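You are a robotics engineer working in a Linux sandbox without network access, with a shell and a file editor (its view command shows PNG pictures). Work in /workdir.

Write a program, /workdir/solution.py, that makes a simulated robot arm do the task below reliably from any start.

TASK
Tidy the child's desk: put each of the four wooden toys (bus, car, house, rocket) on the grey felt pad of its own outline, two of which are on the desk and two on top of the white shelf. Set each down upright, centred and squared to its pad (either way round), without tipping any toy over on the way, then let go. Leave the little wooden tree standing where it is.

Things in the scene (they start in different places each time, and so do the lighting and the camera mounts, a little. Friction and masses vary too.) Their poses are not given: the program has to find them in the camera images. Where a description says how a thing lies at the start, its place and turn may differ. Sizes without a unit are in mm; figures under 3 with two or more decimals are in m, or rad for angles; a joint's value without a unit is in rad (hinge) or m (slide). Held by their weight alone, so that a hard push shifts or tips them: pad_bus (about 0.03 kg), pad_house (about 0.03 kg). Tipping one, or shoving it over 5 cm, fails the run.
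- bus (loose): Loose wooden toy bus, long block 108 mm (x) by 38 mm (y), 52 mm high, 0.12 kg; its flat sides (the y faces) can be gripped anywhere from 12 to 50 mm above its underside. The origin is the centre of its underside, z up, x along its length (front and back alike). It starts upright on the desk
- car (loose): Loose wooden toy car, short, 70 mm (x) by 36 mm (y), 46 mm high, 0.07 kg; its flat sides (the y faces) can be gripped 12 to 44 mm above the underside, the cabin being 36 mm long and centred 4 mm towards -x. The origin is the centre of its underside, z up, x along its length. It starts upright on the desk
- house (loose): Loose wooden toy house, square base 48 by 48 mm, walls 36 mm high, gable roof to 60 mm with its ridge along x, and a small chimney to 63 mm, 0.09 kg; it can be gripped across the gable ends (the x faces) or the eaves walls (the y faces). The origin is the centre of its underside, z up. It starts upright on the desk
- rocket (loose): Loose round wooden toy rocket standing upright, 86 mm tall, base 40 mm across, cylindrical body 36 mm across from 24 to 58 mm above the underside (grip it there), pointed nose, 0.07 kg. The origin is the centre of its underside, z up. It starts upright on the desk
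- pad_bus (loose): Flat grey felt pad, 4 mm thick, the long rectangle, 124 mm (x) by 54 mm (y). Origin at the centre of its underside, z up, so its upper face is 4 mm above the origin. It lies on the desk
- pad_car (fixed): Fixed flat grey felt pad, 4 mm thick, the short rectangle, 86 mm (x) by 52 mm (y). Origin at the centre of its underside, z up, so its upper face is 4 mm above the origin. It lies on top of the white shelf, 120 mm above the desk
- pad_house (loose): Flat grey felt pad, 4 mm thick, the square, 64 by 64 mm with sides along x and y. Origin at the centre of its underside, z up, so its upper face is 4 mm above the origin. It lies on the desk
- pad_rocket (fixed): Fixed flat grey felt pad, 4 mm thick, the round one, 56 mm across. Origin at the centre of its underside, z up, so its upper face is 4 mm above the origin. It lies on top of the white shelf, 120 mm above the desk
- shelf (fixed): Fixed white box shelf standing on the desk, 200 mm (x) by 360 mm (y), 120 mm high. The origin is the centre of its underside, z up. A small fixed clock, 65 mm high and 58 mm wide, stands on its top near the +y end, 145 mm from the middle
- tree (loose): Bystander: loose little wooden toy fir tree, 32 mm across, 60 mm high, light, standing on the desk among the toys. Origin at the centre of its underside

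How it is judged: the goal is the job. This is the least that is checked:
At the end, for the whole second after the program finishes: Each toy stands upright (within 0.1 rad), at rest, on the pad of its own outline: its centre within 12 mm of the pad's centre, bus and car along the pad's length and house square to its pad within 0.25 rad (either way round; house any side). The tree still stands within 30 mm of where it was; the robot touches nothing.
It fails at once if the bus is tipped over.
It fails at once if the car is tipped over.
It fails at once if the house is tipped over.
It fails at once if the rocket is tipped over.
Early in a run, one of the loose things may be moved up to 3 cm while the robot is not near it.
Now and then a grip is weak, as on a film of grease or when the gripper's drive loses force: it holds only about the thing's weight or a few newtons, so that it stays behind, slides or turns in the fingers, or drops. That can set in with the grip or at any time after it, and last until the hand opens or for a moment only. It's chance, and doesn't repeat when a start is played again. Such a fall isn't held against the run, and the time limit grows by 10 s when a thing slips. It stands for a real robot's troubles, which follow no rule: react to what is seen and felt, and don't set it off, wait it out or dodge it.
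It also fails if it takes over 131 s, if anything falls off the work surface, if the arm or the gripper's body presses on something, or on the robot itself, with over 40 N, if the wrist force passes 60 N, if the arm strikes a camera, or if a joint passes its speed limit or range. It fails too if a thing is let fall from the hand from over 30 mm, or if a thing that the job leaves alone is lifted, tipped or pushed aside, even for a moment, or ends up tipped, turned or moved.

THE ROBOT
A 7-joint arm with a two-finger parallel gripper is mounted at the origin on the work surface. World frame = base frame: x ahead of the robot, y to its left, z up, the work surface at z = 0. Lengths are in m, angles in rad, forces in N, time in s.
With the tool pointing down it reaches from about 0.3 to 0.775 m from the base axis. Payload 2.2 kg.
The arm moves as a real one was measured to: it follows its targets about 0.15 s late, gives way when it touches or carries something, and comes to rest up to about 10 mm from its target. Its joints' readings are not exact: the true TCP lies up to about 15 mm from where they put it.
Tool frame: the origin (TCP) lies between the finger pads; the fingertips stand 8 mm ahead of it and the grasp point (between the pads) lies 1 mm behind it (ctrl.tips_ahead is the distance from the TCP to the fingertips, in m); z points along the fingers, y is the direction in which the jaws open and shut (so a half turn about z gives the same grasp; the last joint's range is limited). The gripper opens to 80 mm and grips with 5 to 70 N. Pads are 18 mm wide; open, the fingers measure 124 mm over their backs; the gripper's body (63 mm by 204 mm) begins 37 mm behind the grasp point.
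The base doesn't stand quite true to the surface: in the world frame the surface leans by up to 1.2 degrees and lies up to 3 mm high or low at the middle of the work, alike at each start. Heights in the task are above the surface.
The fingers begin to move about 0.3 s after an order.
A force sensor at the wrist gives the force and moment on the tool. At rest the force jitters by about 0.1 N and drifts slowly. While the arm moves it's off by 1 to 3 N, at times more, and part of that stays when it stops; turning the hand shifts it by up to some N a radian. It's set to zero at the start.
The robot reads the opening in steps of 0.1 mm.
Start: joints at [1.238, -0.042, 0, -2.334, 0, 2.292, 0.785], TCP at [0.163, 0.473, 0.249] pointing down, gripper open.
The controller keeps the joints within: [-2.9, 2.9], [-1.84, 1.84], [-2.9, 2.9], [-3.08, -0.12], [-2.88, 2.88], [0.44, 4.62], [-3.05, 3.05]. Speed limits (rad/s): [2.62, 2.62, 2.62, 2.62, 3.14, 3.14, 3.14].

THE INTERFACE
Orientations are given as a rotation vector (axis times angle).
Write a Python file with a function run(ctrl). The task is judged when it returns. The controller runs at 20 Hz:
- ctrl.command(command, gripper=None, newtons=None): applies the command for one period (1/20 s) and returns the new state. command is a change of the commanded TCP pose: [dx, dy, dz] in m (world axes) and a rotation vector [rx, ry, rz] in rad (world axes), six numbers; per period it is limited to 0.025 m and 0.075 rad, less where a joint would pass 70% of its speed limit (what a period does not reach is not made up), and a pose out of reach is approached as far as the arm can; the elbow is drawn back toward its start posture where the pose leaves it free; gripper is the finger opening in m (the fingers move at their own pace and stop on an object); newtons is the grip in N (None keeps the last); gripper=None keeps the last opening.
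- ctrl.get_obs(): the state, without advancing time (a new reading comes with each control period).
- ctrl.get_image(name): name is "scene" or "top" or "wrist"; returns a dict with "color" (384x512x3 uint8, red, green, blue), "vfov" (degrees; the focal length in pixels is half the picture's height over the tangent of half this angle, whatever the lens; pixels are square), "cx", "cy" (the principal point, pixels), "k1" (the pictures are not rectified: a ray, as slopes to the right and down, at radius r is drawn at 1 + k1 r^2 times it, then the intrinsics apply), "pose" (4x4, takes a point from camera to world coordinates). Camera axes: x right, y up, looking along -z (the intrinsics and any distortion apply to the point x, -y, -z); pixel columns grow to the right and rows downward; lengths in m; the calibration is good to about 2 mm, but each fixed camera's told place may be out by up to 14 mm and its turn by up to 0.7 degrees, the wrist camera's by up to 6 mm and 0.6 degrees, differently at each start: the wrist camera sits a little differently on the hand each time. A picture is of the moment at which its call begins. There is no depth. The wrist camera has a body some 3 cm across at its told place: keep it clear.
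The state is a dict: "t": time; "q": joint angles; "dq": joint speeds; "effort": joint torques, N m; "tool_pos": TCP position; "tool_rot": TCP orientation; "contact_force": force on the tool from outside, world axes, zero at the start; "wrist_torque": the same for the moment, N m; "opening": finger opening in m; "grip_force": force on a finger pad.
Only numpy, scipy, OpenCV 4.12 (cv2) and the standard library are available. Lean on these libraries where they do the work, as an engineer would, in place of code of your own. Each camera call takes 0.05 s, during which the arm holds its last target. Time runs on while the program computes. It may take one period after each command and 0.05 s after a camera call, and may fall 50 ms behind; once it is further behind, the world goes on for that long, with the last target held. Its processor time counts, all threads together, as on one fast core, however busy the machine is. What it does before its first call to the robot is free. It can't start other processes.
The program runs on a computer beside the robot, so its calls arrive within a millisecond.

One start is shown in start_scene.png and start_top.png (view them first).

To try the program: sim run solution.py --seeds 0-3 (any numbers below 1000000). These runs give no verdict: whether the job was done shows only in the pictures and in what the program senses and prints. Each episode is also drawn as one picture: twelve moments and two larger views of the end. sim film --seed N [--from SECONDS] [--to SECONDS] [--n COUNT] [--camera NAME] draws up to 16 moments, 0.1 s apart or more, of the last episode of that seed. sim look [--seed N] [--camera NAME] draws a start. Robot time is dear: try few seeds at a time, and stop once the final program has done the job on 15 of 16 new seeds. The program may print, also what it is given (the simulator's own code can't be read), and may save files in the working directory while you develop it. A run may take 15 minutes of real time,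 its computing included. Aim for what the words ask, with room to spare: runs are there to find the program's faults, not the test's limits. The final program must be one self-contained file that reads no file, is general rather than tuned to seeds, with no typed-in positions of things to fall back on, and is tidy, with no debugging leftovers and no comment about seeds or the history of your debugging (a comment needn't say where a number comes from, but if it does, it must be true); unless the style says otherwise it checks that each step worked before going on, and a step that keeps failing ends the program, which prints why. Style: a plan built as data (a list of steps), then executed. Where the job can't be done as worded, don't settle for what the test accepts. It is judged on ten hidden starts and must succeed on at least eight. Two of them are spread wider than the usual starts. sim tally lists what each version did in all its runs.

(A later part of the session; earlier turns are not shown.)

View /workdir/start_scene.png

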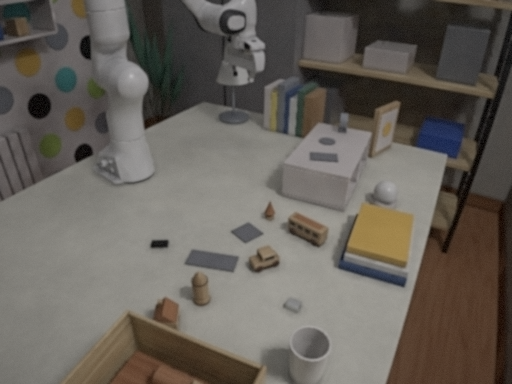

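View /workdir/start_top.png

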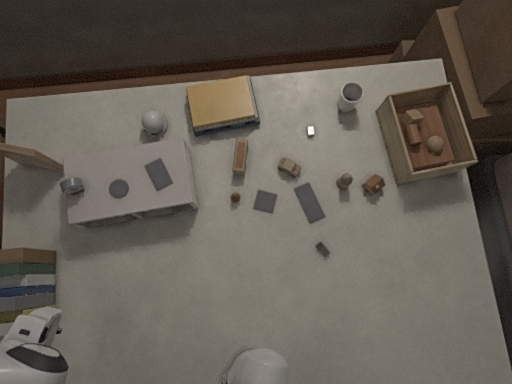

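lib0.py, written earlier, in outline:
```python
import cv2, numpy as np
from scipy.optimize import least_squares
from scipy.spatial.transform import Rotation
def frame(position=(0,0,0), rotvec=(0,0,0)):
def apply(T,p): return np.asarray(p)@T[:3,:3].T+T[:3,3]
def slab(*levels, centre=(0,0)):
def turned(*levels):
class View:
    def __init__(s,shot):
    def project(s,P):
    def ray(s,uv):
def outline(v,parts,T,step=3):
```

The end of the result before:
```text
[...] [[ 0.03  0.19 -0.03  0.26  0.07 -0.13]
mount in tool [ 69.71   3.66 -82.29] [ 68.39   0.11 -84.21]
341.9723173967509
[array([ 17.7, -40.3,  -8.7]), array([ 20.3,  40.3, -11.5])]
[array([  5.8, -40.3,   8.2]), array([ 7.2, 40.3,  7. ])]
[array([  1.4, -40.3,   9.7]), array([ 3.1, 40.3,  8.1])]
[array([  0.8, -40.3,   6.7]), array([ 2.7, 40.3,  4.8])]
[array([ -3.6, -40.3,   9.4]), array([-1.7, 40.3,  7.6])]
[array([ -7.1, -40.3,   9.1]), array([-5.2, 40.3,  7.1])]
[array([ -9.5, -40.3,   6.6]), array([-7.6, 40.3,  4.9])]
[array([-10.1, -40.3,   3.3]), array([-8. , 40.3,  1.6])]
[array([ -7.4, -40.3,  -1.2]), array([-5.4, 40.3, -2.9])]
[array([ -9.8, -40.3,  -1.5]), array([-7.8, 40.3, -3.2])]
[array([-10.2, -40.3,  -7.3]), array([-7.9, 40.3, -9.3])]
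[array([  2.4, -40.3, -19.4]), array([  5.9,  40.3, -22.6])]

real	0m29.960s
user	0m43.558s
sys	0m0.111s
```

```bash
cd /workdir; cat > tri.py <<'E'
from lib0 import *
import pickle
np.set_printoptions(precision=3,suppress=True)
rec,log=pickle.load(open('data/close1.pkl','rb'));t,s=View(rec[0]),View(rec[1])
def tri(a,b):
    d1,d2=t.ray(np.array(a)/3),s.ray(b);k=np.linalg.lstsq(np.c_[d1,-d2],s.pose[:3,3]-t.pose[:3,3],rcond=None)[0];return t.pose[:3,3]+d1*k[0],s.pose[:3,3]+d2*k[1]
print('crate',tri((1245,541),(135,306)),tri((1193,305),(269,356)));print('book',tri((785,338),(345,250)));print('mug',tri((1017,293),(321,304)));print('pad',tri((947,648),(195,258)))
rec,log=pickle.load(open('data/sv12.pkl','rb'));v=View(rec[4])
def at(u,z): d=v.ray(u);return v.pose[:3,3]+d*(z-v.pose[2,3])/d[2]
print(at((187,204),.004),at((127,204),0),at((84,204),.12))
E
python3 tri.py; (for s in $(seq 34 105); do f=$(sim look --seed $s --camera top | awk '{print $2}'); mv $f looks/top_$s.png; done); ls looks | wc -l
python3 - <<'E'
import pickle,numpy as np
np.set_printoptions(precision=3,suppress=True,linewidth=160)
for s in (12,19,21,22,25,30):
    rec,log=pickle.load(open(f'data/sv{s}.pkl','rb'));print(rec[0]['vfov'],np.array(rec[0]['pose'])[:3].ravel())
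for l in log[::2]: print(round(l['t'],2),l['tool_pos'],l['contact_force'],l['q'])
E
```

```text
crate (array([ 0.525, -0.505,  0.105]), array([ 0.522, -0.507,  0.106])) (array([ 0.774, -0.479,  0.097]), array([ 0.776, -0.477,  0.097]))
book (array([ 0.781, -0.062,  0.019]), array([ 0.784, -0.06 ,  0.02 ]))
mug (array([ 0.804, -0.307,  0.069]), array([ 0.804, -0.307,  0.069]))
pad (array([ 0.44 , -0.228, -0.021]), array([ 0.44 , -0.228, -0.021]))
[0.452 0.071 0.004] [0.453 0.154 0.   ] [0.474 0.152 0.12 ]
96
52.252473380844116 [ 0.     0.985 -0.174  0.317 -1.     0.001  0.004 -0.039  0.004  0.174  0.985  1.233]
52.252473380844116 [ 0.007  0.985 -0.171  0.339 -1.     0.006 -0.007 -0.05  -0.006  0.171  0.985  1.238]
52.252473380844116 [-0.022  0.983 -0.18   0.333 -1.    -0.019  0.018 -0.03   0.014  0.18   0.983  1.239]
52.252473380844116 [-0.014  0.983 -0.185  0.301 -1.    -0.019 -0.023 -0.062 -0.026  0.185  0.982  1.222]
52.252473380844116 [-0.02   0.988 -0.155  0.307 -1.    -0.022 -0.012 -0.061 -0.015  0.155  0.988  1.243]
52.252473380844116 [-0.022  0.983 -0.181  0.31  -1.    -0.025 -0.015 -0.069 -0.019  0.181  0.983  1.216]
0.2 [0.163 0.472 0.249] [ 0.14  -0.053 -0.017] [ 1.238 -0.042  0.    -2.336 -0.     2.292  0.785]
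0.3 [0.163 0.472 0.249] [-0.209 -0.012 -0.01 ] [ 1.238 -0.042  0.    -2.336  0.     2.292  0.785]
0.4 [0.165 0.471 0.249] [-0.793  0.309  0.506] [ 1.236 -0.042 -0.003 -2.336  0.     2.292  0.786]
0.5 [0.174 0.468 0.25 ] [-1.434  2.096  0.153] [ 1.227 -0.045 -0.013 -2.336  0.     2.292  0.795]
0.6 [0.19  0.462 0.255] [-1.373  1.346 -1.515] [ 1.209 -0.058 -0.029 -2.34  -0.002  2.292  0.811]
0.7 [0.21  0.45  0.264] [ 0.366 -0.261 -1.338] [ 1.183 -0.084 -0.048 -2.348 -0.012  2.288  0.838]
0.8 [0.233 0.434 0.276] [0.028 1.001 0.111] [ 1.152 -0.12  -0.069 -2.359 -0.027  2.276  0.876]
0.9 [0.256 0.416 0.289] [-1.472  0.659 -0.259] [ 1.115 -0.158 -0.09  -2.367 -0.045  2.262  0.92 ]
1.0 [0.281 0.396 0.303] [-0.69   0.293 -0.477] [ 1.075 -0.193 -0.11  -2.371 -0.064  2.247  0.969]
1.1 [0.306 0.375 0.316] [-0.027 -0.016 -0.685] [ 1.03  -0.223 -0.13  -2.371 -0.083  2.235  1.02 ]
1.2 [0.331 0.353 0.328] [ 0.767 -0.077 -1.146] [ 0.984 -0.248 -0.148 -2.366 -0.101  2.226  1.072]
1.3 [0.356 0.332 0.342] [-0.359  0.852 -2.598] [ 0.938 -0.262 -0.164 -2.35  -0.117  2.214  1.124]
1.4 [0.38  0.313 0.355] [ 0.298  1.603 -1.365] [ 0.894 -0.268 -0.177 -2.325 -0.129  2.202  1.174]
1.5 [0.401 0.296 0.367] [ 0.345 -2.188 -0.07 ] [ 0.854 -0.268 -0.188 -2.297 -0.139  2.189  1.221]
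1.6 [0.419 0.28  0.379] [ 1.874 -1.013 -0.204] [ 0.818 -0.268 -0.196 -2.271 -0.146  2.177  1.264]
1.7 [0.434 0.266 0.388] [ 0.35  -2.138  0.343] [ 0.787 -0.264 -0.2   -2.245 -0.15   2.167  1.302]
1.8 [0.445 0.257 0.395] [ 1.422 -0.972 -0.786] [ 0.761 -0.255 -0.201 -2.222 -0.151  2.159  1.333]
1.9 [0.454 0.252 0.398] [ 0.212 -1.601 -0.048] [ 0.745 -0.244 -0.201 -2.203 -0.151  2.154  1.356]
2.0 [0.458 0.25  0.398] [-0.064 -0.723 -0.094] [ 0.738 -0.234 -0.201 -2.192 -0.151  2.15   1.369]
2.1 [0.458 0.251 0.398] [ 0.033 -0.303  0.003] [ 0.735 -0.229 -0.196 -2.188 -0.151  2.149  1.377]
2.25 [0.458 0.252 0.397] [ 0.072  0.22  -0.047] [ 0.726 -0.227 -0.185 -2.188 -0.151  2.148  1.382]
2.35 [0.458 0.252 0.398] [-0.567  0.196  0.018] [ 0.72  -0.227 -0.18  -2.187 -0.151  2.147  1.382]
2.45 [0.46  0.247 0.397] [-0.034  1.223  0.136] [ 0.709 -0.227 -0.179 -2.188 -0.151  2.145  1.382]
2.55 [0.465 0.235 0.395] [0.413 0.799 0.12 ] [ 0.685 -0.228 -0.18  -2.193 -0.152  2.144  1.373]
2.65 [0.47  0.213 0.389] [-0.554  1.59  -0.884] [ 0.652 -0.235 -0.19  -2.209 -0.154  2.144  1.341]
2.75 [0.474 0.182 0.385] [-1.052  0.253  0.554] [ 0.617 -0.253 -0.212 -2.236 -0.158  2.144  1.294]
2.85 [0.476 0.147 0.381] [1.294 0.006 1.578] [ 0.579 -0.279 -0.241 -2.267 -0.163  2.144  1.236]
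2.95 [0.477 0.111 0.377] [ 2.948  2.236 -0.218] [ 0.541 -0.307 -0.274 -2.299 -0.168  2.148  1.174]
3.05 [0.477 0.076 0.373] [ 1.225 -0.228  3.25 ] [ 0.503 -0.329 -0.307 -2.327 -0.172  2.162  1.109]
3.15 [0.478 0.045 0.368] [-0.734 -0.256  1.697] [ 0.466 -0.342 -0.338 -2.35  -0.173  2.18   1.045]
3.25 [0.478 0.018 0.364] [1.808 0.749 1.187] [ 0.432 -0.346 -0.364 -2.363 -0.173  2.196  0.986]
3.35 [ 0.479 -0.003  0.36 ] [ 1.68  -0.365  0.585] [ 0.404 -0.346 -0.382 -2.371 -0.173  2.21   0.938]
3.45 [ 0.479 -0.017  0.359] [-0.051 -1.634 -0.284] [ 0.382 -0.346 -0.39  -2.375 -0.173  2.219  0.905]
3.55 [ 0.479 -0.022  0.358] [ 0.547 -1.189  0.35 ] [ 0.371 -0.346 -0.389 -2.377 -0.173  2.223  0.89 ]
3.65 [ 0.479 -0.021  0.358] [-0.183  0.008 -0.169] [ 0.366 -0.346 -0.383 -2.378 -0.173  2.225  0.887]
3.8 [ 0.479 -0.019  0.359] [ 0.525  0.309 -0.022] [ 0.352 -0.346 -0.364 -2.38  -0.172  2.226  0.885]
3.9 [ 0.479 -0.02   0.359] [-0.188  0.588  0.136] [ 0.341 -0.346 -0.355 -2.381 -0.17   2.226  0.881]
4.0 [ 0.479 -0.026  0.359] [0.723 0.79  0.689] [ 0.325 -0.346 -0.352 -2.381 -0.167  2.227  0.867]
4.1 [ 0.478 -0.041  0.359] [-0.616  0.537 -1.791] [ 0.294 -0.346 -0.354 -2.381 -0.163  2.228  0.835]
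4.2 [ 0.476 -0.065  0.359] [-0.358  1.36  -0.536] [ 0.257 -0.346 -0.368 -2.381 -0.158  2.233  0.784]
4.3 [ 0.473 -0.095  0.359] [0.284 1.274 0.637] [ 0.219 -0.343 -0.396 -2.376 -0.15   2.237  0.717]
4.4 [ 0.471 -0.128  0.36 ] [-1.857  2.116  2.298] [ 0.183 -0.332 -0.431 -2.36  -0.137  2.239  0.641]
4.5 [ 0.469 -0.161  0.361] [ 2.227 -1.735  1.216] [ 0.151 -0.31  -0.467 -2.334 -0.117  2.24   0.561]
4.6 [ 0.469 -0.193  0.361] [ 1.034  1.007 -0.692] [ 0.12  -0.279 -0.501 -2.301 -0.091  2.24   0.48 ]
4.7 [ 0.469 -0.223  0.361] [0.452 0.452 0.235] [ 0.092 -0.24  -0.529 -2.264 -0.059  2.24   0.403]
4.8 [ 0.47  -0.248  0.361] [-0.17  -0.362 -0.349] [ 0.064 -0.199 -0.548 -2.226 -0.026  2.24   0.335]
4.9 [ 0.472 -0.267  0.36 ] [ 0.443 -1.641 -0.289] [ 0.039 -0.161 -0.556 -2.193  0.005  2.24   0.282]
5.0 [ 0.474 -0.277  0.359] [ 0.996 -0.328  0.688] [ 0.021 -0.133 -0.556 -2.169  0.026  2.24   0.249]
5.1 [ 0.477 -0.28   0.358] [ 0.62  -0.376 -0.377] [ 0.01  -0.118 -0.548 -2.158  0.036  2.24   0.238]
5.2 [ 0.479 -0.278  0.358] [ 0.426  0.715 -0.317] [-0.003 -0.114 -0.532 -2.156  0.039  2.24   0.236]
```

```bash
cd /workdir; cat > p1.py <<'E'
"""Tidy the desk: stand each wooden toy on the felt pad of its own outline.

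The top camera finds everything roughly. The wrist camera, calibrated on the fingertips, then
fits outline models to each thing from close by. Grasps are chosen for clearance, the toy is
watched while it is carried, set down by touch and looked at again afterwards.

Poses are 4x4 matrices and lengths are in metres, except where a line says mm.
"""
import itertools
from collections import Counter, namedtuple
from dataclasses import dataclass

import cv2
import numpy as np
from scipy import ndimage
from scipy.optimize import least_squares
from scipy.spatial import ConvexHull

cv2.setNumThreads(1)
inv, norm, PI = np.linalg.inv, np.linalg.norm, np.pi


class StepFailed(Exception):
    """A step's check did not hold; the message says why."""


# ---------------------------------------------------------------- geometry

def frame(position=(0, 0, 0), rotvec=(0, 0, 0)):
    pose = np.eye(4)
    pose[:3, :3] = cv2.Rodrigues(np.array(rotvec, float))[0]
    pose[:3, 3] = position
    return pose


def turn(x=0.0, y=0.0, z=0.0):
    return frame(rotvec=(x, y, z))


def shift(x=0.0, y=0.0, z=0.0):
    return frame((x, y, z))


def apply(pose, points):
    return np.asarray(points) @ pose[:3, :3].T + pose[:3, 3]


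def difference(to, start):
    """Translation and rotation vector, in world axes, from one pose to another."""
    return np.r_[to[:3, 3] - start[:3, 3], cv2.Rodrigues(to[:3, :3] @ start[:3, :3].T)[0].ravel()]


def moved(pose, change):
    """The pose after a change as difference() gives it."""
    return frame(pose[:3, 3] + change[:3], change[3:]) @ shift(*-pose[:3, 3]) @ pose


def heading(pose):
    return np.arctan2(pose[1, 0], pose[0, 0])


def wrap(angle, period=2 * PI):
    return (angle + period / 2) % period - period / 2


def block(*levels, at=(0, 0)):
    """Corners of a convex solid from its rectangular sections (length, width, height), in mm."""
    return np.array([(at[0] + i * length / 2, at[1] + j * width / 2, z)
                     for length, width, z in levels for i in (-1, 1) for j in (-1, 1)]) / 1000


def turned(*levels, at=(0, 0), sides=20):
    """Corners of a convex solid from its round sections (diameter, height), in mm."""
    angles = np.linspace(0, 2 * PI, sides, endpoint=False)
    return np.array([(at[0] + d / 2 * np.cos(a), at[1] + d / 2 * np.sin(a), z)
                     for d, z in levels for a in angles]) / 1000


# ---------------------------------------------------------------- what the things look like

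@dataclass
class Shape:
    parts: list       # convex solids that together give the outline
    feature: str      # the picture feature in which that outline shows
    period: float     # the turn after which it looks the same; 0 if it is round
    twin: float = 0   # a smaller turn after which it looks nearly the same

    def __post_init__(self):
        self.corners = np.vstack(self.parts)
        self.low, self.height = self.corners[:, 2].min(), self.corners[:, 2].max()
        self.radius = norm(self.corners[:, :2], axis=1).max()

    def turns(self):
        """Headings to try, close enough that the far corner moves about 8 mm between them."""
        return np.arange(0, self.period, 0.008 / self.radius) if self.period else [0.0]


SHELF_HEIGHT, PAD_HEIGHT = 0.120, 0.004
SHAPES = {
    "bus": Shape([block((105, 38, 4), (106, 38, 47), (106, 31, 50))], "wood", PI),
    "car": Shape([block((70, 36, 8), (70, 36, 24)), block((54, 36, 2), (54, 36, 10)),
                  block((34, 35, 24), (34, 35, 44), (31, 32, 46), at=(-4, 0))], "wood", 2 * PI, PI),
    "house": Shape([block((48, 48, 0), (48, 48, 35.5), (48, 0, 60))], "wood", PI, PI / 2),
    "rocket": Shape([turned((40, 0), (40, 8), (36, 24)),
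                     turned((36, 24), (36.2, 61), (19, 74), (0, 86))], "wood", 0),
    "tree": Shape([turned((26, 0), (26, 5)), turned((31, 17), (0, 60))], "wood", 0),
    "pad_bus": Shape([block((124, 54, 0), (124, 54, 4))], "felt", PI),
    "pad_house": Shape([block((64, 64, 0), (64, 64, 4))], "felt", PI / 2),
    "pad_car": Shape([block((86, 52, 0), (86, 52, 4))], "felt", PI),
    "pad_rocket": Shape([turned((56, 0), (56, 4))], "felt", 0),
    "shelf": Shape([block((200, 360, 120))], "colour", PI),
}
TOYS = ("bus", "house", "car", "rocket")
WOODEN = TOYS + ("tree",)
SHELF_BOX = block((200, 360, 0), (200, 360, 120))
CLOCK = turned((64, 120), (64, 185), at=(0, 145), sides=8)

# The dark fingertip's outline as the wrist camera sees it: tool x, outward from the pad, tool z.
FINGERTIP = np.array([(6.5, 8, 7.2), (6.5, 0, 7.2), (2.2, 0, 8.5), (1.7, 0, 5.3), (-2.6, 0, 8.1),
                      (-6.1, 0, 7.7), (-8.5, 0, 5.3), (-9, 0, 2.1), (-6.4, 0, -2.4),
                      (-8.8, 0, -2.7), (-9, 0, -8.7), (-9, 7, -8.7)]) / 1000


def finger_parts(opening):
    """Convex solids around both fingers, in the tool frame."""
    parts = []
    for side in (-1, 1):
        def section(width, inner, outer, z):
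            return block((width, outer - inner, z), at=(0, side * (opening * 500 + (inner + outer) / 2)))
        parts += [np.vstack([section(18, 0, 11, 8), section(19, 0, 15, -10)]),
                  np.vstack([section(19, 5, 15, -10), section(22, 8, 26, -38)])]
    return parts


# ---------------------------------------------------------------- vision

EDGE_FLOOR = {"wood": 0.15, "felt": 0.04, "colour": 0.015}   # weakest step taken for an edge
EDGE_INSET = {"wood": 0.9, "felt": 0.0, "colour": 0.0}       # pixels that blur takes off an outline


class View:
    """One picture with its camera model and the features in which things show."""

    def __init__(self, shot):
        self.pose = np.array(shot["pose"], float)
        self.size = shot["color"].shape[:2]
        self.focal = self.size[0] / 2 / np.tan(np.radians(shot["vfov"]) / 2)
        self.centre, self.k1 = np.array([shot["cx"], shot["cy"]]), shot["k1"]
        red, green, blue = cv2.split(cv2.log(
            cv2.GaussianBlur(shot["color"].astype(np.float32), (0, 0), 0.7) + 6))
        warmth, light = red - blue, (red + green + blue) / 3
        sample = warmth[::6, ::6]
        neutral = sample[abs(sample) < 0.25]
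        warmth -= np.median(neutral) if neutral.size else 0
        self.features = {"wood": np.clip(warmth / 0.3, -0.1, 1.1), "felt": -light,
                         "colour": cv2.merge([light, 2 * warmth, 2 * (red + blue) - 4 * green])}
        self.visible = np.zeros(self.size, np.uint8)
        self.visible[3:-3, 3:-3] = 1

    def project(self, points):
        local = (np.asarray(points) - self.pose[:3, 3]) @ self.pose[:3, :3]
        slope = local[..., :2] * (1, -1) / np.maximum(-local[..., 2:], 0.01)
        square = np.minimum((slope ** 2).sum(-1, keepdims=True), 1.5)
        return self.centre + self.focal * slope * (1 + self.k1 * square)

    def on_level(self, pixel, z):
        """The point at height z that a pixel shows."""
        intrinsics = np.array([[self.focal, 0, self.centre[0]], [0, self.focal, self.centre[1]], [0, 0, 1]])
        right, down = cv2.undistortPoints(np.array([[pixel]], float), intrinsics,
                                          np.array([self.k1, 0, 0, 0])).ravel()
        ray = self.pose[:3, :3] @ (right, -down, -1)
        return self.pose[:3, 3] + ray * (z - self.pose[2, 3]) / ray[2]

    def lookup(self, image, pixels):
        """Nearest values of an image; 0 outside it."""
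        column, row = np.rint(pixels).astype(int).T
        inside = (row >= 0) & (row < self.size[0]) & (column >= 0) & (column < self.size[1])
        return image[row * inside, column * inside] * inside

    def silhouette(self, parts, pose, grow=0):
        mask = np.zeros(self.size, np.uint8)
        for part in parts:
            hull = cv2.convexHull(np.rint(self.project(apply(pose, part))).astype(np.int32))
            cv2.fillConvexPoly(mask, hull, 1)
            cv2.polylines(mask, [hull], True, 1, 2 * grow + 1)
        return mask

    def hide(self, parts, pose, grow=4):
        """Ignore from now on the pixels that these solids cover."""
        self.visible &= 1 - self.silhouette(parts, pose, grow)

    def usable(self, feature):
        if feature == "wood":
            return self.visible
        return self.visible & (cv2.dilate(self.features["wood"], np.ones((5, 5))) < 0.6)

    def shows(self, shape, pose):
        """The share of a thing's corners that lie in the visible part of the picture."""
        return self.lookup(self.visible, self.project(apply(pose, shape.corners))).mean()


def sample(image, pixels):
    pixels = pixels.astype(np.float32)
    return cv2.remap(image, pixels[..., 0], pixels[..., 1], cv2.INTER_LINEAR, borderMode=cv2.BORDER_REPLICATE)


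def edge_field(image, floor=0.0):
    """Edge directions as two channels. A colour image's edges count whichever side is lighter."""
    gradient = (cv2.Sobel(image, -1, 1, 0) + 1j * cv2.Sobel(image, -1, 0, 1)) / 8
    if image.ndim == 3:
        gradient, floor = (gradient ** 2).sum(2), floor ** 2
    if floor:
        gradient /= abs(gradient) + floor
    return cv2.merge([gradient.real.astype(np.float32), gradient.imag.astype(np.float32)])


def search(view, shape, pose, reach, turns, cell=0.002):
    """Slide and turn a thing's outline over the picture, within reach (x, y) of a pose."""
    eye, level = view.pose[:3, 3], pose[2, 3] + (shape.low + shape.height) / 2

    def flatten(points):
        return (eye + (points - eye) * (level - eye[2]) / (points[:, 2:] - eye[2]))[:, :2]

    middle = flatten(apply(pose, [(0, 0, level - pose[2, 3])]))[0]
    trials = [pose @ turn(z=angle) for angle in turns]
    drawn = [[(flatten(apply(trial, part)) - middle) / cell for part in shape.parts] for trial in trials]
    half = np.ceil(abs(np.vstack([np.vstack(parts) for parts in drawn])).max(0)).astype(int) + 4
    slack = np.ceil(np.broadcast_to(reach, 2) / cell).astype(int)
    x, y = np.meshgrid(*[middle[i] + cell * np.arange(-n, n + 1) for i, n in enumerate(half + slack)])
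    pixels = view.project(np.dstack([x, y, np.full_like(x, level)]))
    patch = cv2.GaussianBlur(sample(view.features[shape.feature], pixels), (0, 0), 0.8)
    field = edge_field(patch, EDGE_FLOOR[shape.feature] / 2)
    field *= sample(view.usable(shape.feature), pixels)[..., None]
    matches = []
    for trial, parts in zip(trials, drawn):
        stencil = np.zeros(2 * half[::-1] + 1, np.uint8)
        for part in parts:
            cv2.fillConvexPoly(stencil, cv2.convexHull(np.rint((part + half) * 16).astype(np.int32)), 1, shift=4)
        stencil = cv2.GaussianBlur(stencil.astype(np.float32), (0, 0), 0.8)
        stencil = edge_field(stencil[..., None].repeat(2, 2) if patch.ndim == 3 else stencil)
        _, best, _, where = cv2.minMaxLoc(cv2.matchTemplate(field, stencil, cv2.TM_CCORR))
        matches.append((best / norm(stencil, axis=2).sum(), shift(*(where - slack) * cell) @ trial))
    return max(matches, key=lambda match: match[0])


def along(points, pixels, step):
    """Evenly spaced points on a projected polyline, with its right-hand normals in the picture."""
    sides = np.diff(pixels, axis=0)
    lengths = norm(sides, axis=1) + 1e-9
    ends = np.r_[0, np.cumsum(lengths)]
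    stations = np.arange(step / 2, ends[-1], step)
    side = np.searchsorted(ends, stations) - 1
    share = ((stations - ends[side]) / lengths[side])[:, None]
    return (points[side] + share * (points[side + 1] - points[side]),
            sides[side, ::-1] * (1, -1) / lengths[side, None])


def outline(view, parts, pose):
    """Model points on a thing's outline in the picture, and the outward normals there."""
    rims = []
    for part in parts:
        pixels = view.project(apply(pose, part)).astype(np.float32)
        order = cv2.convexHull(pixels, returnPoints=False).ravel()
        order = np.r_[order, order[0]]
        rims.append((part[order], pixels[order]))
    step = max(2.5, sum(cv2.arcLength(pixels, False) for _, pixels in rims) / 120)
    points, normals = map(np.vstack, zip(*[along(*rim, step) for rim in rims]))
    outer = [all(cv2.pointPolygonTest(pixels, tuple(pixel), False) < 0 for _, pixels in rims)
             for pixel in view.project(apply(pose, points)) + normals]
    return points[outer], normals[outer]


def find_edges(image, pixels, normals, window):
    """For each pixel, the offset along its normal to the clearest falling step, and that step."""
    offsets = np.arange(-window - 1.5, window + 1.6, 0.5)
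    lines = pixels[:, None] + normals[:, None] * offsets[:, None]
    sideways = normals[:, None, ::-1] * (1, -1)
    profile = sum(sample(image, lines + k * sideways) for k in (-1.5, 0, 1.5)) / 3
    steps = profile[:, :-4] - profile[:, 4:]
    steps, offsets = norm(steps, axis=2) if image.ndim == 3 else steps, offsets[2:-2]
    peak = 1 + (steps * np.exp(-0.5 * (offsets / window) ** 2))[:, 1:-1].argmax(1)
    before, at, after = (steps[np.arange(len(peak)), peak + k] for k in (-1, 0, 1))
    vertex = (before - after) / np.minimum(before - 2 * at + after, -1e-6) / 2
    return offsets[peak] + np.clip(vertex, -1, 1) / 2, at


def fit(view, feature, trace, pose, spread, windows):
    """Refine a pose so that the points from trace(pose) fall on edges in the picture.

    spread is how far the pose may be off along and about its own axes. Returns the share of the
    visible points that found their edge, and the pose.
    """
    spread, change, usable = np.array(spread), np.zeros(6), view.usable(feature)

    def posed(change):
        return pose @ frame(change[:3] * spread[:3], change[3:] * spread[3:])

    for window in windows:
        points, normals = trace(posed(change))
        pixels = view.project(apply(posed(change), points))
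        seen = view.lookup(usable, pixels) > 0
        if seen.sum() < 10:
            return 0.0, pose
        points, normals, pixels = points[seen], normals[seen], pixels[seen]
        offsets, steps = find_edges(view.features[feature], pixels, normals, window)
        found = steps > EDGE_FLOOR[feature]
        if found.sum() < 8:
            return 0.0, pose
        edges = pixels + normals * (offsets + EDGE_INSET[feature])[:, None]

        def misfit(change):
            return ((view.project(apply(posed(change), points)) - edges) * normals).sum(1)[found]

        def residuals(change):
            scaled = misfit(change) / (window / 3)
            robust = np.sign(scaled) * np.sqrt(np.log1p(scaled ** 2))
            return np.r_[robust * np.sqrt(60 / len(robust)), change]

        change = least_squares(residuals, change, max_nfev=5).x
    tolerance = 1 + 0.0004 * view.focal / norm(pose[:3, 3] - view.pose[:3, 3])
    return (abs(misfit(change)) < tolerance).sum() / len(points), posed(change)


def fit_shape(view, shape, pose, spread, windows=(8, 4, 3)):
    return fit(view, shape.feature, lambda at: outline(view, shape.parts, at), pose, spread, windows)


def locate(view, shape, pose, reach, turns=(0.0,), height_spread=0.006):
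    """Find a standing thing near a pose. Returns how well its outline fits, and where."""
    _, pose = search(view, shape, pose, reach, turns)
    spread = (0.02, 0.02, height_spread, 0.002, 0.002, 0.2 if shape.period else 1e-6)
    twins = (0, shape.twin) if shape.twin else (0,)
    return max((fit_shape(view, shape, pose @ turn(z=angle), spread) for angle in twins),
               key=lambda result: result[0])


def wooden_spots(view):
    """Middles and half-widths of the toy-sized patches of wood colour within the arm's reach."""
    wood = (view.features["wood"] > 0.55).astype(np.uint8) & view.visible
    per_metre = view.focal / view.pose[2, 3]
    large = cv2.distanceTransform(wood, cv2.DIST_L2, 3) > 0.045 * per_metre
    wood[cv2.distanceTransform(1 - large.astype(np.uint8), cv2.DIST_L2, 3) < 0.055 * per_metre] = 0
    wood = cv2.morphologyEx(wood, cv2.MORPH_OPEN, np.ones((int(0.016 * per_metre),) * 2, np.uint8))
    spots = []
    for left, top, width, height, area in cv2.connectedComponentsWithStats(wood)[2][1:]:
        middle = view.on_level((left + width / 2, top + height / 2), 0.03)
        if 0.25 < norm(middle[:2]) < 0.82 and middle[0] > 0.15 and area > (0.02 * per_metre) ** 2:
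            spots.append((middle, max(width, height) / 2 / per_metre))
    return spots


def find_shelf_and_pads(top):
    """Rough poses of the shelf and the four pads from the top camera's picture."""
    desk, desk_reach, cell = shift(0.52), (0.3, 0.6), 0.003
    _, shelf = search(top, SHAPES["shelf"], desk, desk_reach, np.arange(-0.6, 0.61, 0.04), cell)
    poses, whole = {"shelf": shelf}, top.visible.copy()
    on_shelf = top.silhouette(SHAPES["shelf"].parts, shelf)
    for names, area, start, reach in (
            (("pad_car", "pad_rocket"), on_shelf, shift(*shelf[:2, 3], SHELF_HEIGHT), (0.12, 0.18)),
            (("pad_bus", "pad_house"), 1 - on_shelf, desk, desk_reach)):
        top.visible = whole & area
        for name in names:
            _, poses[name] = search(top, SHAPES[name], start, reach, SHAPES[name].turns(), cell)
            top.hide(SHAPES[name].parts, poses[name], 2)
    top.visible = whole
    return poses


def identify(sightings):
    """Tell which wooden thing is where, from (view, middle, half-width) of each patch of wood."""
    guesses = {name: [] for name in WOODEN}
    for (view, middle, half_width), name in itertools.product(sightings, WOODEN):
        shape = SHAPES[name]
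        if 0.5 < half_width / shape.radius:
            quality, pose = locate(view, shape, shift(*middle[:2]), half_width, shape.turns())
            guesses[name].append((quality * view.shows(shape, pose), pose))
    shortlists = [sorted(guesses[name], key=lambda guess: -guess[0])[:4] for name in WOODEN]
    apart = [choice for choice in itertools.product(*shortlists)
             if all(norm(a[1][:2, 3] - b[1][:2, 3]) > 0.033 for a, b in itertools.combinations(choice, 2))]
    if not apart:
        raise StepFailed("fewer than five wooden things were seen")
    return dict(zip(WOODEN, max(apart, key=lambda choice: sum(guess[0] for guess in choice))))


def calibrate_mount(view, opening):
    """The wrist camera's pose on the hand, from the fingertips. view.pose is the told one."""
    def trace(pose):
        tips = [((FINGERTIP + (0, opening / 2, 0)) * (1, side, 1))[::-side] for side in (-1, 1)]
        return map(np.vstack, zip(*[along(tip, view.project(apply(pose, tip)), 3) for tip in tips]))

    eye = view.pose[:3, 3]
    quality, hand = fit(view, "felt", lambda pose: trace(pose @ shift(*-eye)) if False else trace(pose), np.eye(4),
                        (0.004,) * 3 + (0.006,) * 3, (24, 12, 6, 3, 3))
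    return quality, inv(hand) @ view.pose
E
sed -i '/    eye = view.pose\[:3, 3\]$/d; s/lambda pose: trace(pose @ shift(\*-eye)) if False else trace(pose)/trace/' p1.py
cat > t1.py <<'E'
from p1 import *
import pickle,glob,time
rec,_=pickle.load(open('data/sv12.pkl','rb'));shot=dict(rec[0]);ims=[];out={}
def draw(im,v,shape,pose,col=(0,255,0)):
    P,N=outline(v,shape.parts,pose)
    for u in v.project(apply(pose,P)): cv2.circle(im,tuple(np.rint(u).astype(int).tolist()),0,col,-1)
for s in range(10,106):
    bgr=cv2.imread(f'looks/top_{s}.png');shot['color']=bgr[:,:,::-1].copy();t=time.process_time();v=View(shot)
    P=find_shelf_and_pads(v);sp=wooden_spots(v);t1=time.process_time()-t
    try: G=identify([(v,m,h) for m,h in sp])
    except StepFailed as e: G={}
    q={}
    for n in P: q[n],P[n]=locate(v,SHAPES[n],P[n],.006,height_spread=.001)
    print(s,len(sp),round(t1,2),round(time.process_time()-t,2),[round(float(x),2) for x in q.values()],[round(float(g[0]),2) for g in G.values()])
    P.update({n:g[1] for n,g in G.items()});out[s]=P
    for n,p in P.items():
        draw(bgr,v,SHAPES[n],p)
        if n in WOODEN: cv2.putText(bgr,n[0],tuple((v.project(p[:3,3])+(8,-8)).astype(int).tolist()),0,.4,(0,0,255))
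    for m,h in sp: cv2.circle(bgr,tuple(v.project(m).astype(int).tolist()),2,(255,0,0),-1)
    im=bgr[80:290,40:440].copy();cv2.putText(im,str(s),(5,20),0,.6,(0,255,255),2);ims.append(im)
pickle.dump(out,open('data/tops.pkl','wb'))
for k in range(3): cv2.imwrite(f'm{k}.png',np.vstack([np.hstack(ims[i:i+4]) for i in range(32*k,32*k+32,4)]))
E
export OPENBLAS_NUM_THREADS=1; python3 t1.py
```

View /workdir/m1.png

```text
10 6 0.5 1.32 [0.97, 1.0, 1.0, 1.0, 1.0] [0.85, 1.0, 0.75, 1.0, 0.75]
11 6 0.52 1.22 [0.77, 1.0, 1.0, 1.0, 1.0] [0.59, 1.0, 0.82, 0.8, 0.89]
12 8 0.5 1.5 [0.97, 1.0, 1.0, 1.0, 1.0] [0.92, 1.0, 0.81, 0.87, 1.0]
13 6 0.49 1.23 [0.81, 1.0, 1.0, 1.0, 1.0] [0.77, 1.0, 0.86, 0.96, 0.78]
14 6 0.5 1.26 [0.82, 1.0, 1.0, 1.0, 1.0] [0.85, 1.0, 0.81, 1.0, 0.7]
15 5 0.5 1.1 [0.9, 0.97, 1.0, 1.0, 1.0] [1.0, 1.0, 0.94, 1.0, 0.5]
16 6 0.51 1.17 [0.7, 1.0, 1.0, 1.0, 1.0] [0.92, 1.0, 0.84, 0.95, 1.0]
17 6 0.51 1.28 [0.84, 1.0, 1.0, 1.0, 1.0] [0.72, 0.85, 0.8, 0.96, 0.79]
18 6 0.5 1.32 [0.84, 1.0, 1.0, 1.0, 1.0] [0.95, 0.96, 0.85, 1.0, 0.67]
19 7 0.51 1.45 [0.87, 1.0, 1.0, 1.0, 1.0] [0.9, 1.0, 0.91, 0.95, 0.68]
20 6 0.51 1.32 [0.98, 1.0, 1.0, 1.0, 1.0] [0.88, 1.0, 0.82, 0.91, 0.68]
21 6 0.49 1.23 [0.8, 1.0, 1.0, 1.0, 1.0] [0.95, 0.96, 0.89, 1.0, 0.63]
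22 6 0.49 1.27 [0.93, 1.0, 1.0, 1.0, 1.0] [0.87, 1.0, 0.57, 0.75, 0.72]
23 6 0.5 1.32 [0.93, 1.0, 1.0, 1.0, 1.0] [0.92, 1.0, 0.91, 1.0, 0.68]
24 6 0.5 1.29 [0.97, 1.0, 1.0, 1.0, 1.0] [0.65, 1.0, 0.67, 0.74, 0.74]
25 6 0.5 1.23 [0.91, 0.97, 1.0, 1.0, 1.0] [0.87, 0.93, 0.71, 1.0, 0.61]
26 6 0.5 1.31 [0.95, 1.0, 1.0, 1.0, 1.0] [0.85, 0.96, 0.81, 1.0, 0.79]
27 5 0.5 1.18 [0.96, 1.0, 1.0, 1.0, 1.0] [0.97, 1.0, 0.81, 1.0, 0.58]
28 6 0.5 1.09 [0.92, 1.0, 1.0, 1.0, 1.0] [0.72, 0.96, 0.85, 0.91, 1.0]
29 6 0.48 1.12 [0.75, 1.0, 1.0, 1.0, 1.0] [0.73, 0.93, 0.85, 0.91, 1.0]
30 7 0.5 1.36 [0.85, 1.0, 1.0, 1.0, 1.0] [0.57, 1.0, 0.69, 0.9, 1.0]
31 5 0.54 1.29 [0.81, 1.0, 1.0, 1.0, 1.0] [0.74, 1.0, 0.68, 1.0, 0.47]
32 6 0.54 1.44 [0.88, 1.0, 1.0, 1.0, 1.0] [0.97, 0.96, 0.63, 0.87, 0.68]
33 7 0.55 1.5 [0.64, 1.0, 1.0, 1.0, 1.0] [0.62, 1.0, 0.52, 0.96, 0.94]
34 6 0.55 1.35 [0.75, 1.0, 1.0, 1.0, 1.0] [0.83, 1.0, 0.9, 1.0, 0.47]
35 6 0.54 1.35 [0.64, 1.0, 1.0, 1.0, 1.0] [0.85, 0.96, 0.89, 0.96, 0.63]
36 6 0.56 1.35 [0.68, 1.0, 1.0, 1.0, 1.0] [1.0, 1.0, 0.81, 1.0, 0.74]
37 8 0.54 1.52 [0.89, 1.0, 1.0, 1.0, 1.0] [0.82, 0.81, 0.64, 1.0, 1.0]
38 5 0.53 1.2 [0.96, 1.0, 1.0, 1.0, 1.0] [1.0, 1.0, 0.85, 1.0, 0.61]
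39 6 0.55 1.33 [0.84, 1.0, 1.0, 1.0, 1.0] [0.93, 1.0, 0.85, 1.0, 0.68]
40 5 0.54 1.16 [0.84, 1.0, 1.0, 1.0, 1.0] [0.92, 0.96, 0.72, 0.92, 0.68]
41 6 0.51 1.23 [0.93, 1.0, 1.0, 1.0, 1.0] [0.95, 1.0, 0.74, 0.91, 0.5]
42 7 0.53 1.48 [0.81, 1.0, 1.0, 1.0, 1.0] [0.88, 0.93, 0.79, 0.91, 0.63]
43 6 0.51 1.3 [0.76, 1.0, 1.0, 1.0, 1.0] [0.69, 1.0, 0.78, 0.83, 0.84]
44 6 0.5 1.33 [0.93, 1.0, 1.0, 1.0, 1.0] [0.87, 0.96, 0.72, 0.88, 0.74]
45 7 0.51 1.41 [0.78, 1.0, 1.0, 1.0, 1.0] [0.77, 1.0, 0.72, 0.92, 1.0]
46 6 0.49 1.3 [0.91, 1.0, 1.0, 1.0, 1.0] [0.88, 0.93, 0.78, 0.91, 0.68]
47 6 0.49 1.31 [0.94, 1.0, 1.0, 1.0, 1.0] [0.69, 0.96, 0.88, 0.78, 0.63]
48 8 0.48 1.44 [0.97, 1.0, 1.0, 1.0, 1.0] [0.9, 0.96, 0.76, 0.87, 1.0]
49 7 0.48 1.94 [0.84, 1.0, 1.0, 1.0, 1.0] [0.87, 1.0, 0.83, 0.96, 0.72]
50 7 0.5 1.38 [0.89, 1.0, 1.0, 1.0, 1.0] [0.82, 1.0, 0.79, 0.88, 1.0]
51 6 0.51 1.3 [0.82, 0.97, 1.0, 1.0, 1.0] [0.87, 1.0, 0.87, 1.0, 0.63]
52 7 0.49 1.33 [0.98, 1.0, 1.0, 1.0, 1.0] [0.9, 1.0, 0.85, 0.96, 1.0]
53 6 0.52 1.37 [0.97, 1.0, 1.0, 1.0, 1.0] [0.97, 1.0, 0.89, 0.96, 0.68]
54 6 0.53 1.38 [0.8, 1.0, 1.0, 1.0, 1.0] [0.9, 1.0, 0.83, 0.92, 0.68]
55 6 0.52 1.41 [0.9, 1.0, 1.0, 1.0, 1.0] [1.0, 1.0, 0.9, 1.0, 0.83]
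56 6 0.54 1.41 [0.82, 1.0, 1.0, 1.0, 1.0] [0.66, 1.0, 0.75, 0.95, 0.74]
57 7 0.52 2.04 [0.96, 1.0, 1.0, 1.0, 1.0] [0.87, 1.0, 0.92, 0.91, 1.0]
58 5 0.51 1.13 [0.88, 1.0, 1.0, 1.0, 1.0] [0.77, 0.93, 0.69, 0.96, 0.56]
59 7 0.51 1.31 [0.78, 1.0, 1.0, 1.0, 1.0] [1.0, 1.0, 0.83, 0.96, 1.0]
60 7 0.5 1.48 [0.77, 1.0, 1.0, 1.0, 1.0] [0.95, 1.0, 0.81, 0.92, 0.68]
61 6 0.47 1.22 [0.97, 1.0, 1.0, 1.0, 1.0] [0.79, 0.96, 0.67, 0.96, 0.47]
62 6 0.47 1.22 [0.85, 1.0, 1.0, 1.0, 1.0] [1.0, 1.0, 0.88, 1.0, 0.68]
63 7 0.47 1.17 [0.76, 1.0, 1.0, 1.0, 1.0] [0.72, 1.0, 0.63, 1.0, 1.0]
64 7 0.48 1.27 [0.93, 1.0, 1.0, 1.0, 1.0] [0.82, 0.85, 0.53, 0.66, 1.0]
65 7 0.45 1.22 [0.92, 1.0, 1.0, 1.0, 0.8] [0.9, 0.81, 0.71, 0.87, 1.0]
66 6 0.48 1.08 [0.87, 1.0, 1.0, 1.0, 1.0] [0.88, 1.0, 0.8, 0.92, 1.0]
67 6 0.48 1.25 [0.97, 1.0, 1.0, 1.0, 1.0] [0.81, 1.0, 0.58, 0.95, 0.79]
68 5 0.46 1.04 [0.92, 1.0, 1.0, 1.0, 1.0] [0.61, 1.0, 0.56, 0.91, 0.74]
69 6 0.46 1.14 [0.8, 1.0, 1.0, 0.98, 1.0] [1.0, 0.92, 0.86, 1.0, 0.67]
70 8 0.48 1.29 [0.92, 1.0, 1.0, 1.0, 1.0] [0.77, 0.96, 0.74, 0.88, 0.79]
71 5 0.48 1.14 [0.95, 1.0, 1.0, 1.0, 1.0] [0.84, 0.85, 0.74, 0.74, 0.58]
72 6 0.47 1.24 [0.86, 1.0, 1.0, 1.0, 1.0] [0.95, 0.97, 0.53, 0.88, 0.61]
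73 5 0.5 1.12 [0.97, 1.0, 1.0, 1.0, 1.0] [0.97, 0.92, 0.92, 0.96, 0.5]
74 6 0.46 1.18 [0.93, 1.0, 1.0, 1.0, 1.0] [0.77, 1.0, 0.75, 0.96, 0.61]
75 6 0.46 1.11 [0.85, 1.0, 1.0, 1.0, 1.0] [1.0, 0.96, 0.87, 0.96, 1.0]
76 7 0.45 1.22 [0.68, 1.0, 1.0, 1.0, 1.0] [0.63, 0.96, 0.86, 0.96, 1.0]
77 6 0.48 1.17 [0.59, 1.0, 1.0, 1.0, 1.0] [0.92, 1.0, 0.78, 0.92, 1.0]
78 7 0.49 1.31 [0.86, 1.0, 1.0, 1.0, 1.0] [0.77, 0.96, 0.91, 0.76, 1.0]
79 7 0.49 1.19 [0.93, 1.0, 1.0, 0.98, 1.0] [0.9, 1.0, 0.86, 0.82, 0.68]
80 5 0.48 1.14 [0.79, 1.0, 1.0, 1.0, 1.0] [0.89, 1.0, 0.9, 1.0, 0.72]
81 6 0.49 1.26 [0.79, 1.0, 1.0, 1.0, 1.0] [0.95, 1.0, 0.83, 0.83, 0.79]
82 6 0.51 1.41 [0.92, 1.0, 1.0, 1.0, 1.0] [0.82, 1.0, 0.86, 1.0, 0.63]
83 6 0.54 1.34 [0.91, 1.0, 1.0, 1.0, 1.0] [0.77, 1.0, 0.88, 0.96, 0.5]
84 6 0.53 1.34 [0.81, 1.0, 1.0, 1.0, 1.0] [1.0, 0.89, 0.85, 1.0, 0.68]
85 6 0.51 1.28 [0.78, 1.0, 1.0, 1.0, 1.0] [0.97, 1.0, 0.88, 1.0, 0.68]
86 6 0.53 1.35 [0.95, 1.0, 1.0, 1.0, 1.0] [0.87, 1.0, 0.66, 1.0, 0.74]
87 7 0.56 1.5 [0.92, 1.0, 1.0, 1.0, 1.0] [0.82, 1.0, 0.62, 0.91, 1.0]
88 8 0.53 1.55 [0.97, 1.0, 1.0, 1.0, 1.0] [1.0, 1.0, 0.76, 1.0, 1.0]
89 7 0.52 1.39 [0.98, 1.0, 1.0, 1.0, 1.0] [1.0, 0.88, 0.78, 0.78, 1.0]
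90 6 0.53 1.31 [0.93, 1.0, 1.0, 1.0, 1.0] [0.69, 0.96, 0.79, 0.91, 0.63]
91 5 0.54 1.24 [0.82, 1.0, 1.0, 1.0, 1.0] [0.76, 1.0, 0.61, 0.96, 0.72]
92 6 0.52 1.35 [0.94, 1.0, 1.0, 1.0, 1.0] [0.77, 0.88, 0.82, 0.96, 0.72]
93 6 0.52 1.35 [0.96, 1.0, 1.0, 1.0, 1.0] [1.0, 1.0, 0.74, 1.0, 0.5]
94 6 0.52 1.32 [0.72, 1.0, 1.0, 1.0, 1.0] [0.82, 0.96, 0.66, 0.95, 0.61]
95 7 0.53 1.36 [0.7, 1.0, 1.0, 1.0, 1.0] [0.8, 1.0, 0.71, 0.87, 1.0]
96 6 0.53 1.39 [0.98, 1.0, 1.0, 1.0, 1.0] [0.79, 1.0, 0.76, 0.87, 0.63]
97 7 0.52 1.42 [0.61, 1.0, 1.0, 1.0, 1.0] [0.87, 1.0, 0.75, 0.91, 1.0]
98 6 0.54 1.49 [0.88, 1.0, 1.0, 1.0, 1.0] [0.87, 1.0, 0.68, 0.96, 0.44]
99 7 0.55 1.47 [0.92, 1.0, 1.0, 1.0, 1.0] [0.69, 1.0, 0.75, 0.88, 1.0]
100 6 0.58 1.42 [0.94, 1.0, 1.0, 1.0, 1.0] [0.79, 0.96, 0.76, 0.96, 0.63]
101 8 0.57 1.46 [0.87, 1.0, 1.0, 1.0, 1.0] [0.82, 0.92, 0.88, 0.7, 1.0]
102 7 0.51 1.41 [0.79, 1.0, 1.0, 1.0, 1.0] [0.79, 1.0, 0.7, 0.92, 1.0]
103 7 0.52 1.43 [0.81, 1.0, 1.0, 1.0, 1.0] [0.78, 0.96, 0.75, 0.67, 1.0]
104 6 0.54 1.43 [0.88, 1.0, 1.0, 1.0, 1.0] [1.0, 1.0, 0.83, 0.91, 0.61]
105 7 0.53 1.48 [0.92, 1.0, 1.0, 1.0, 1.0] [0.9, 1.0, 0.68, 1.0, 1.0]
```

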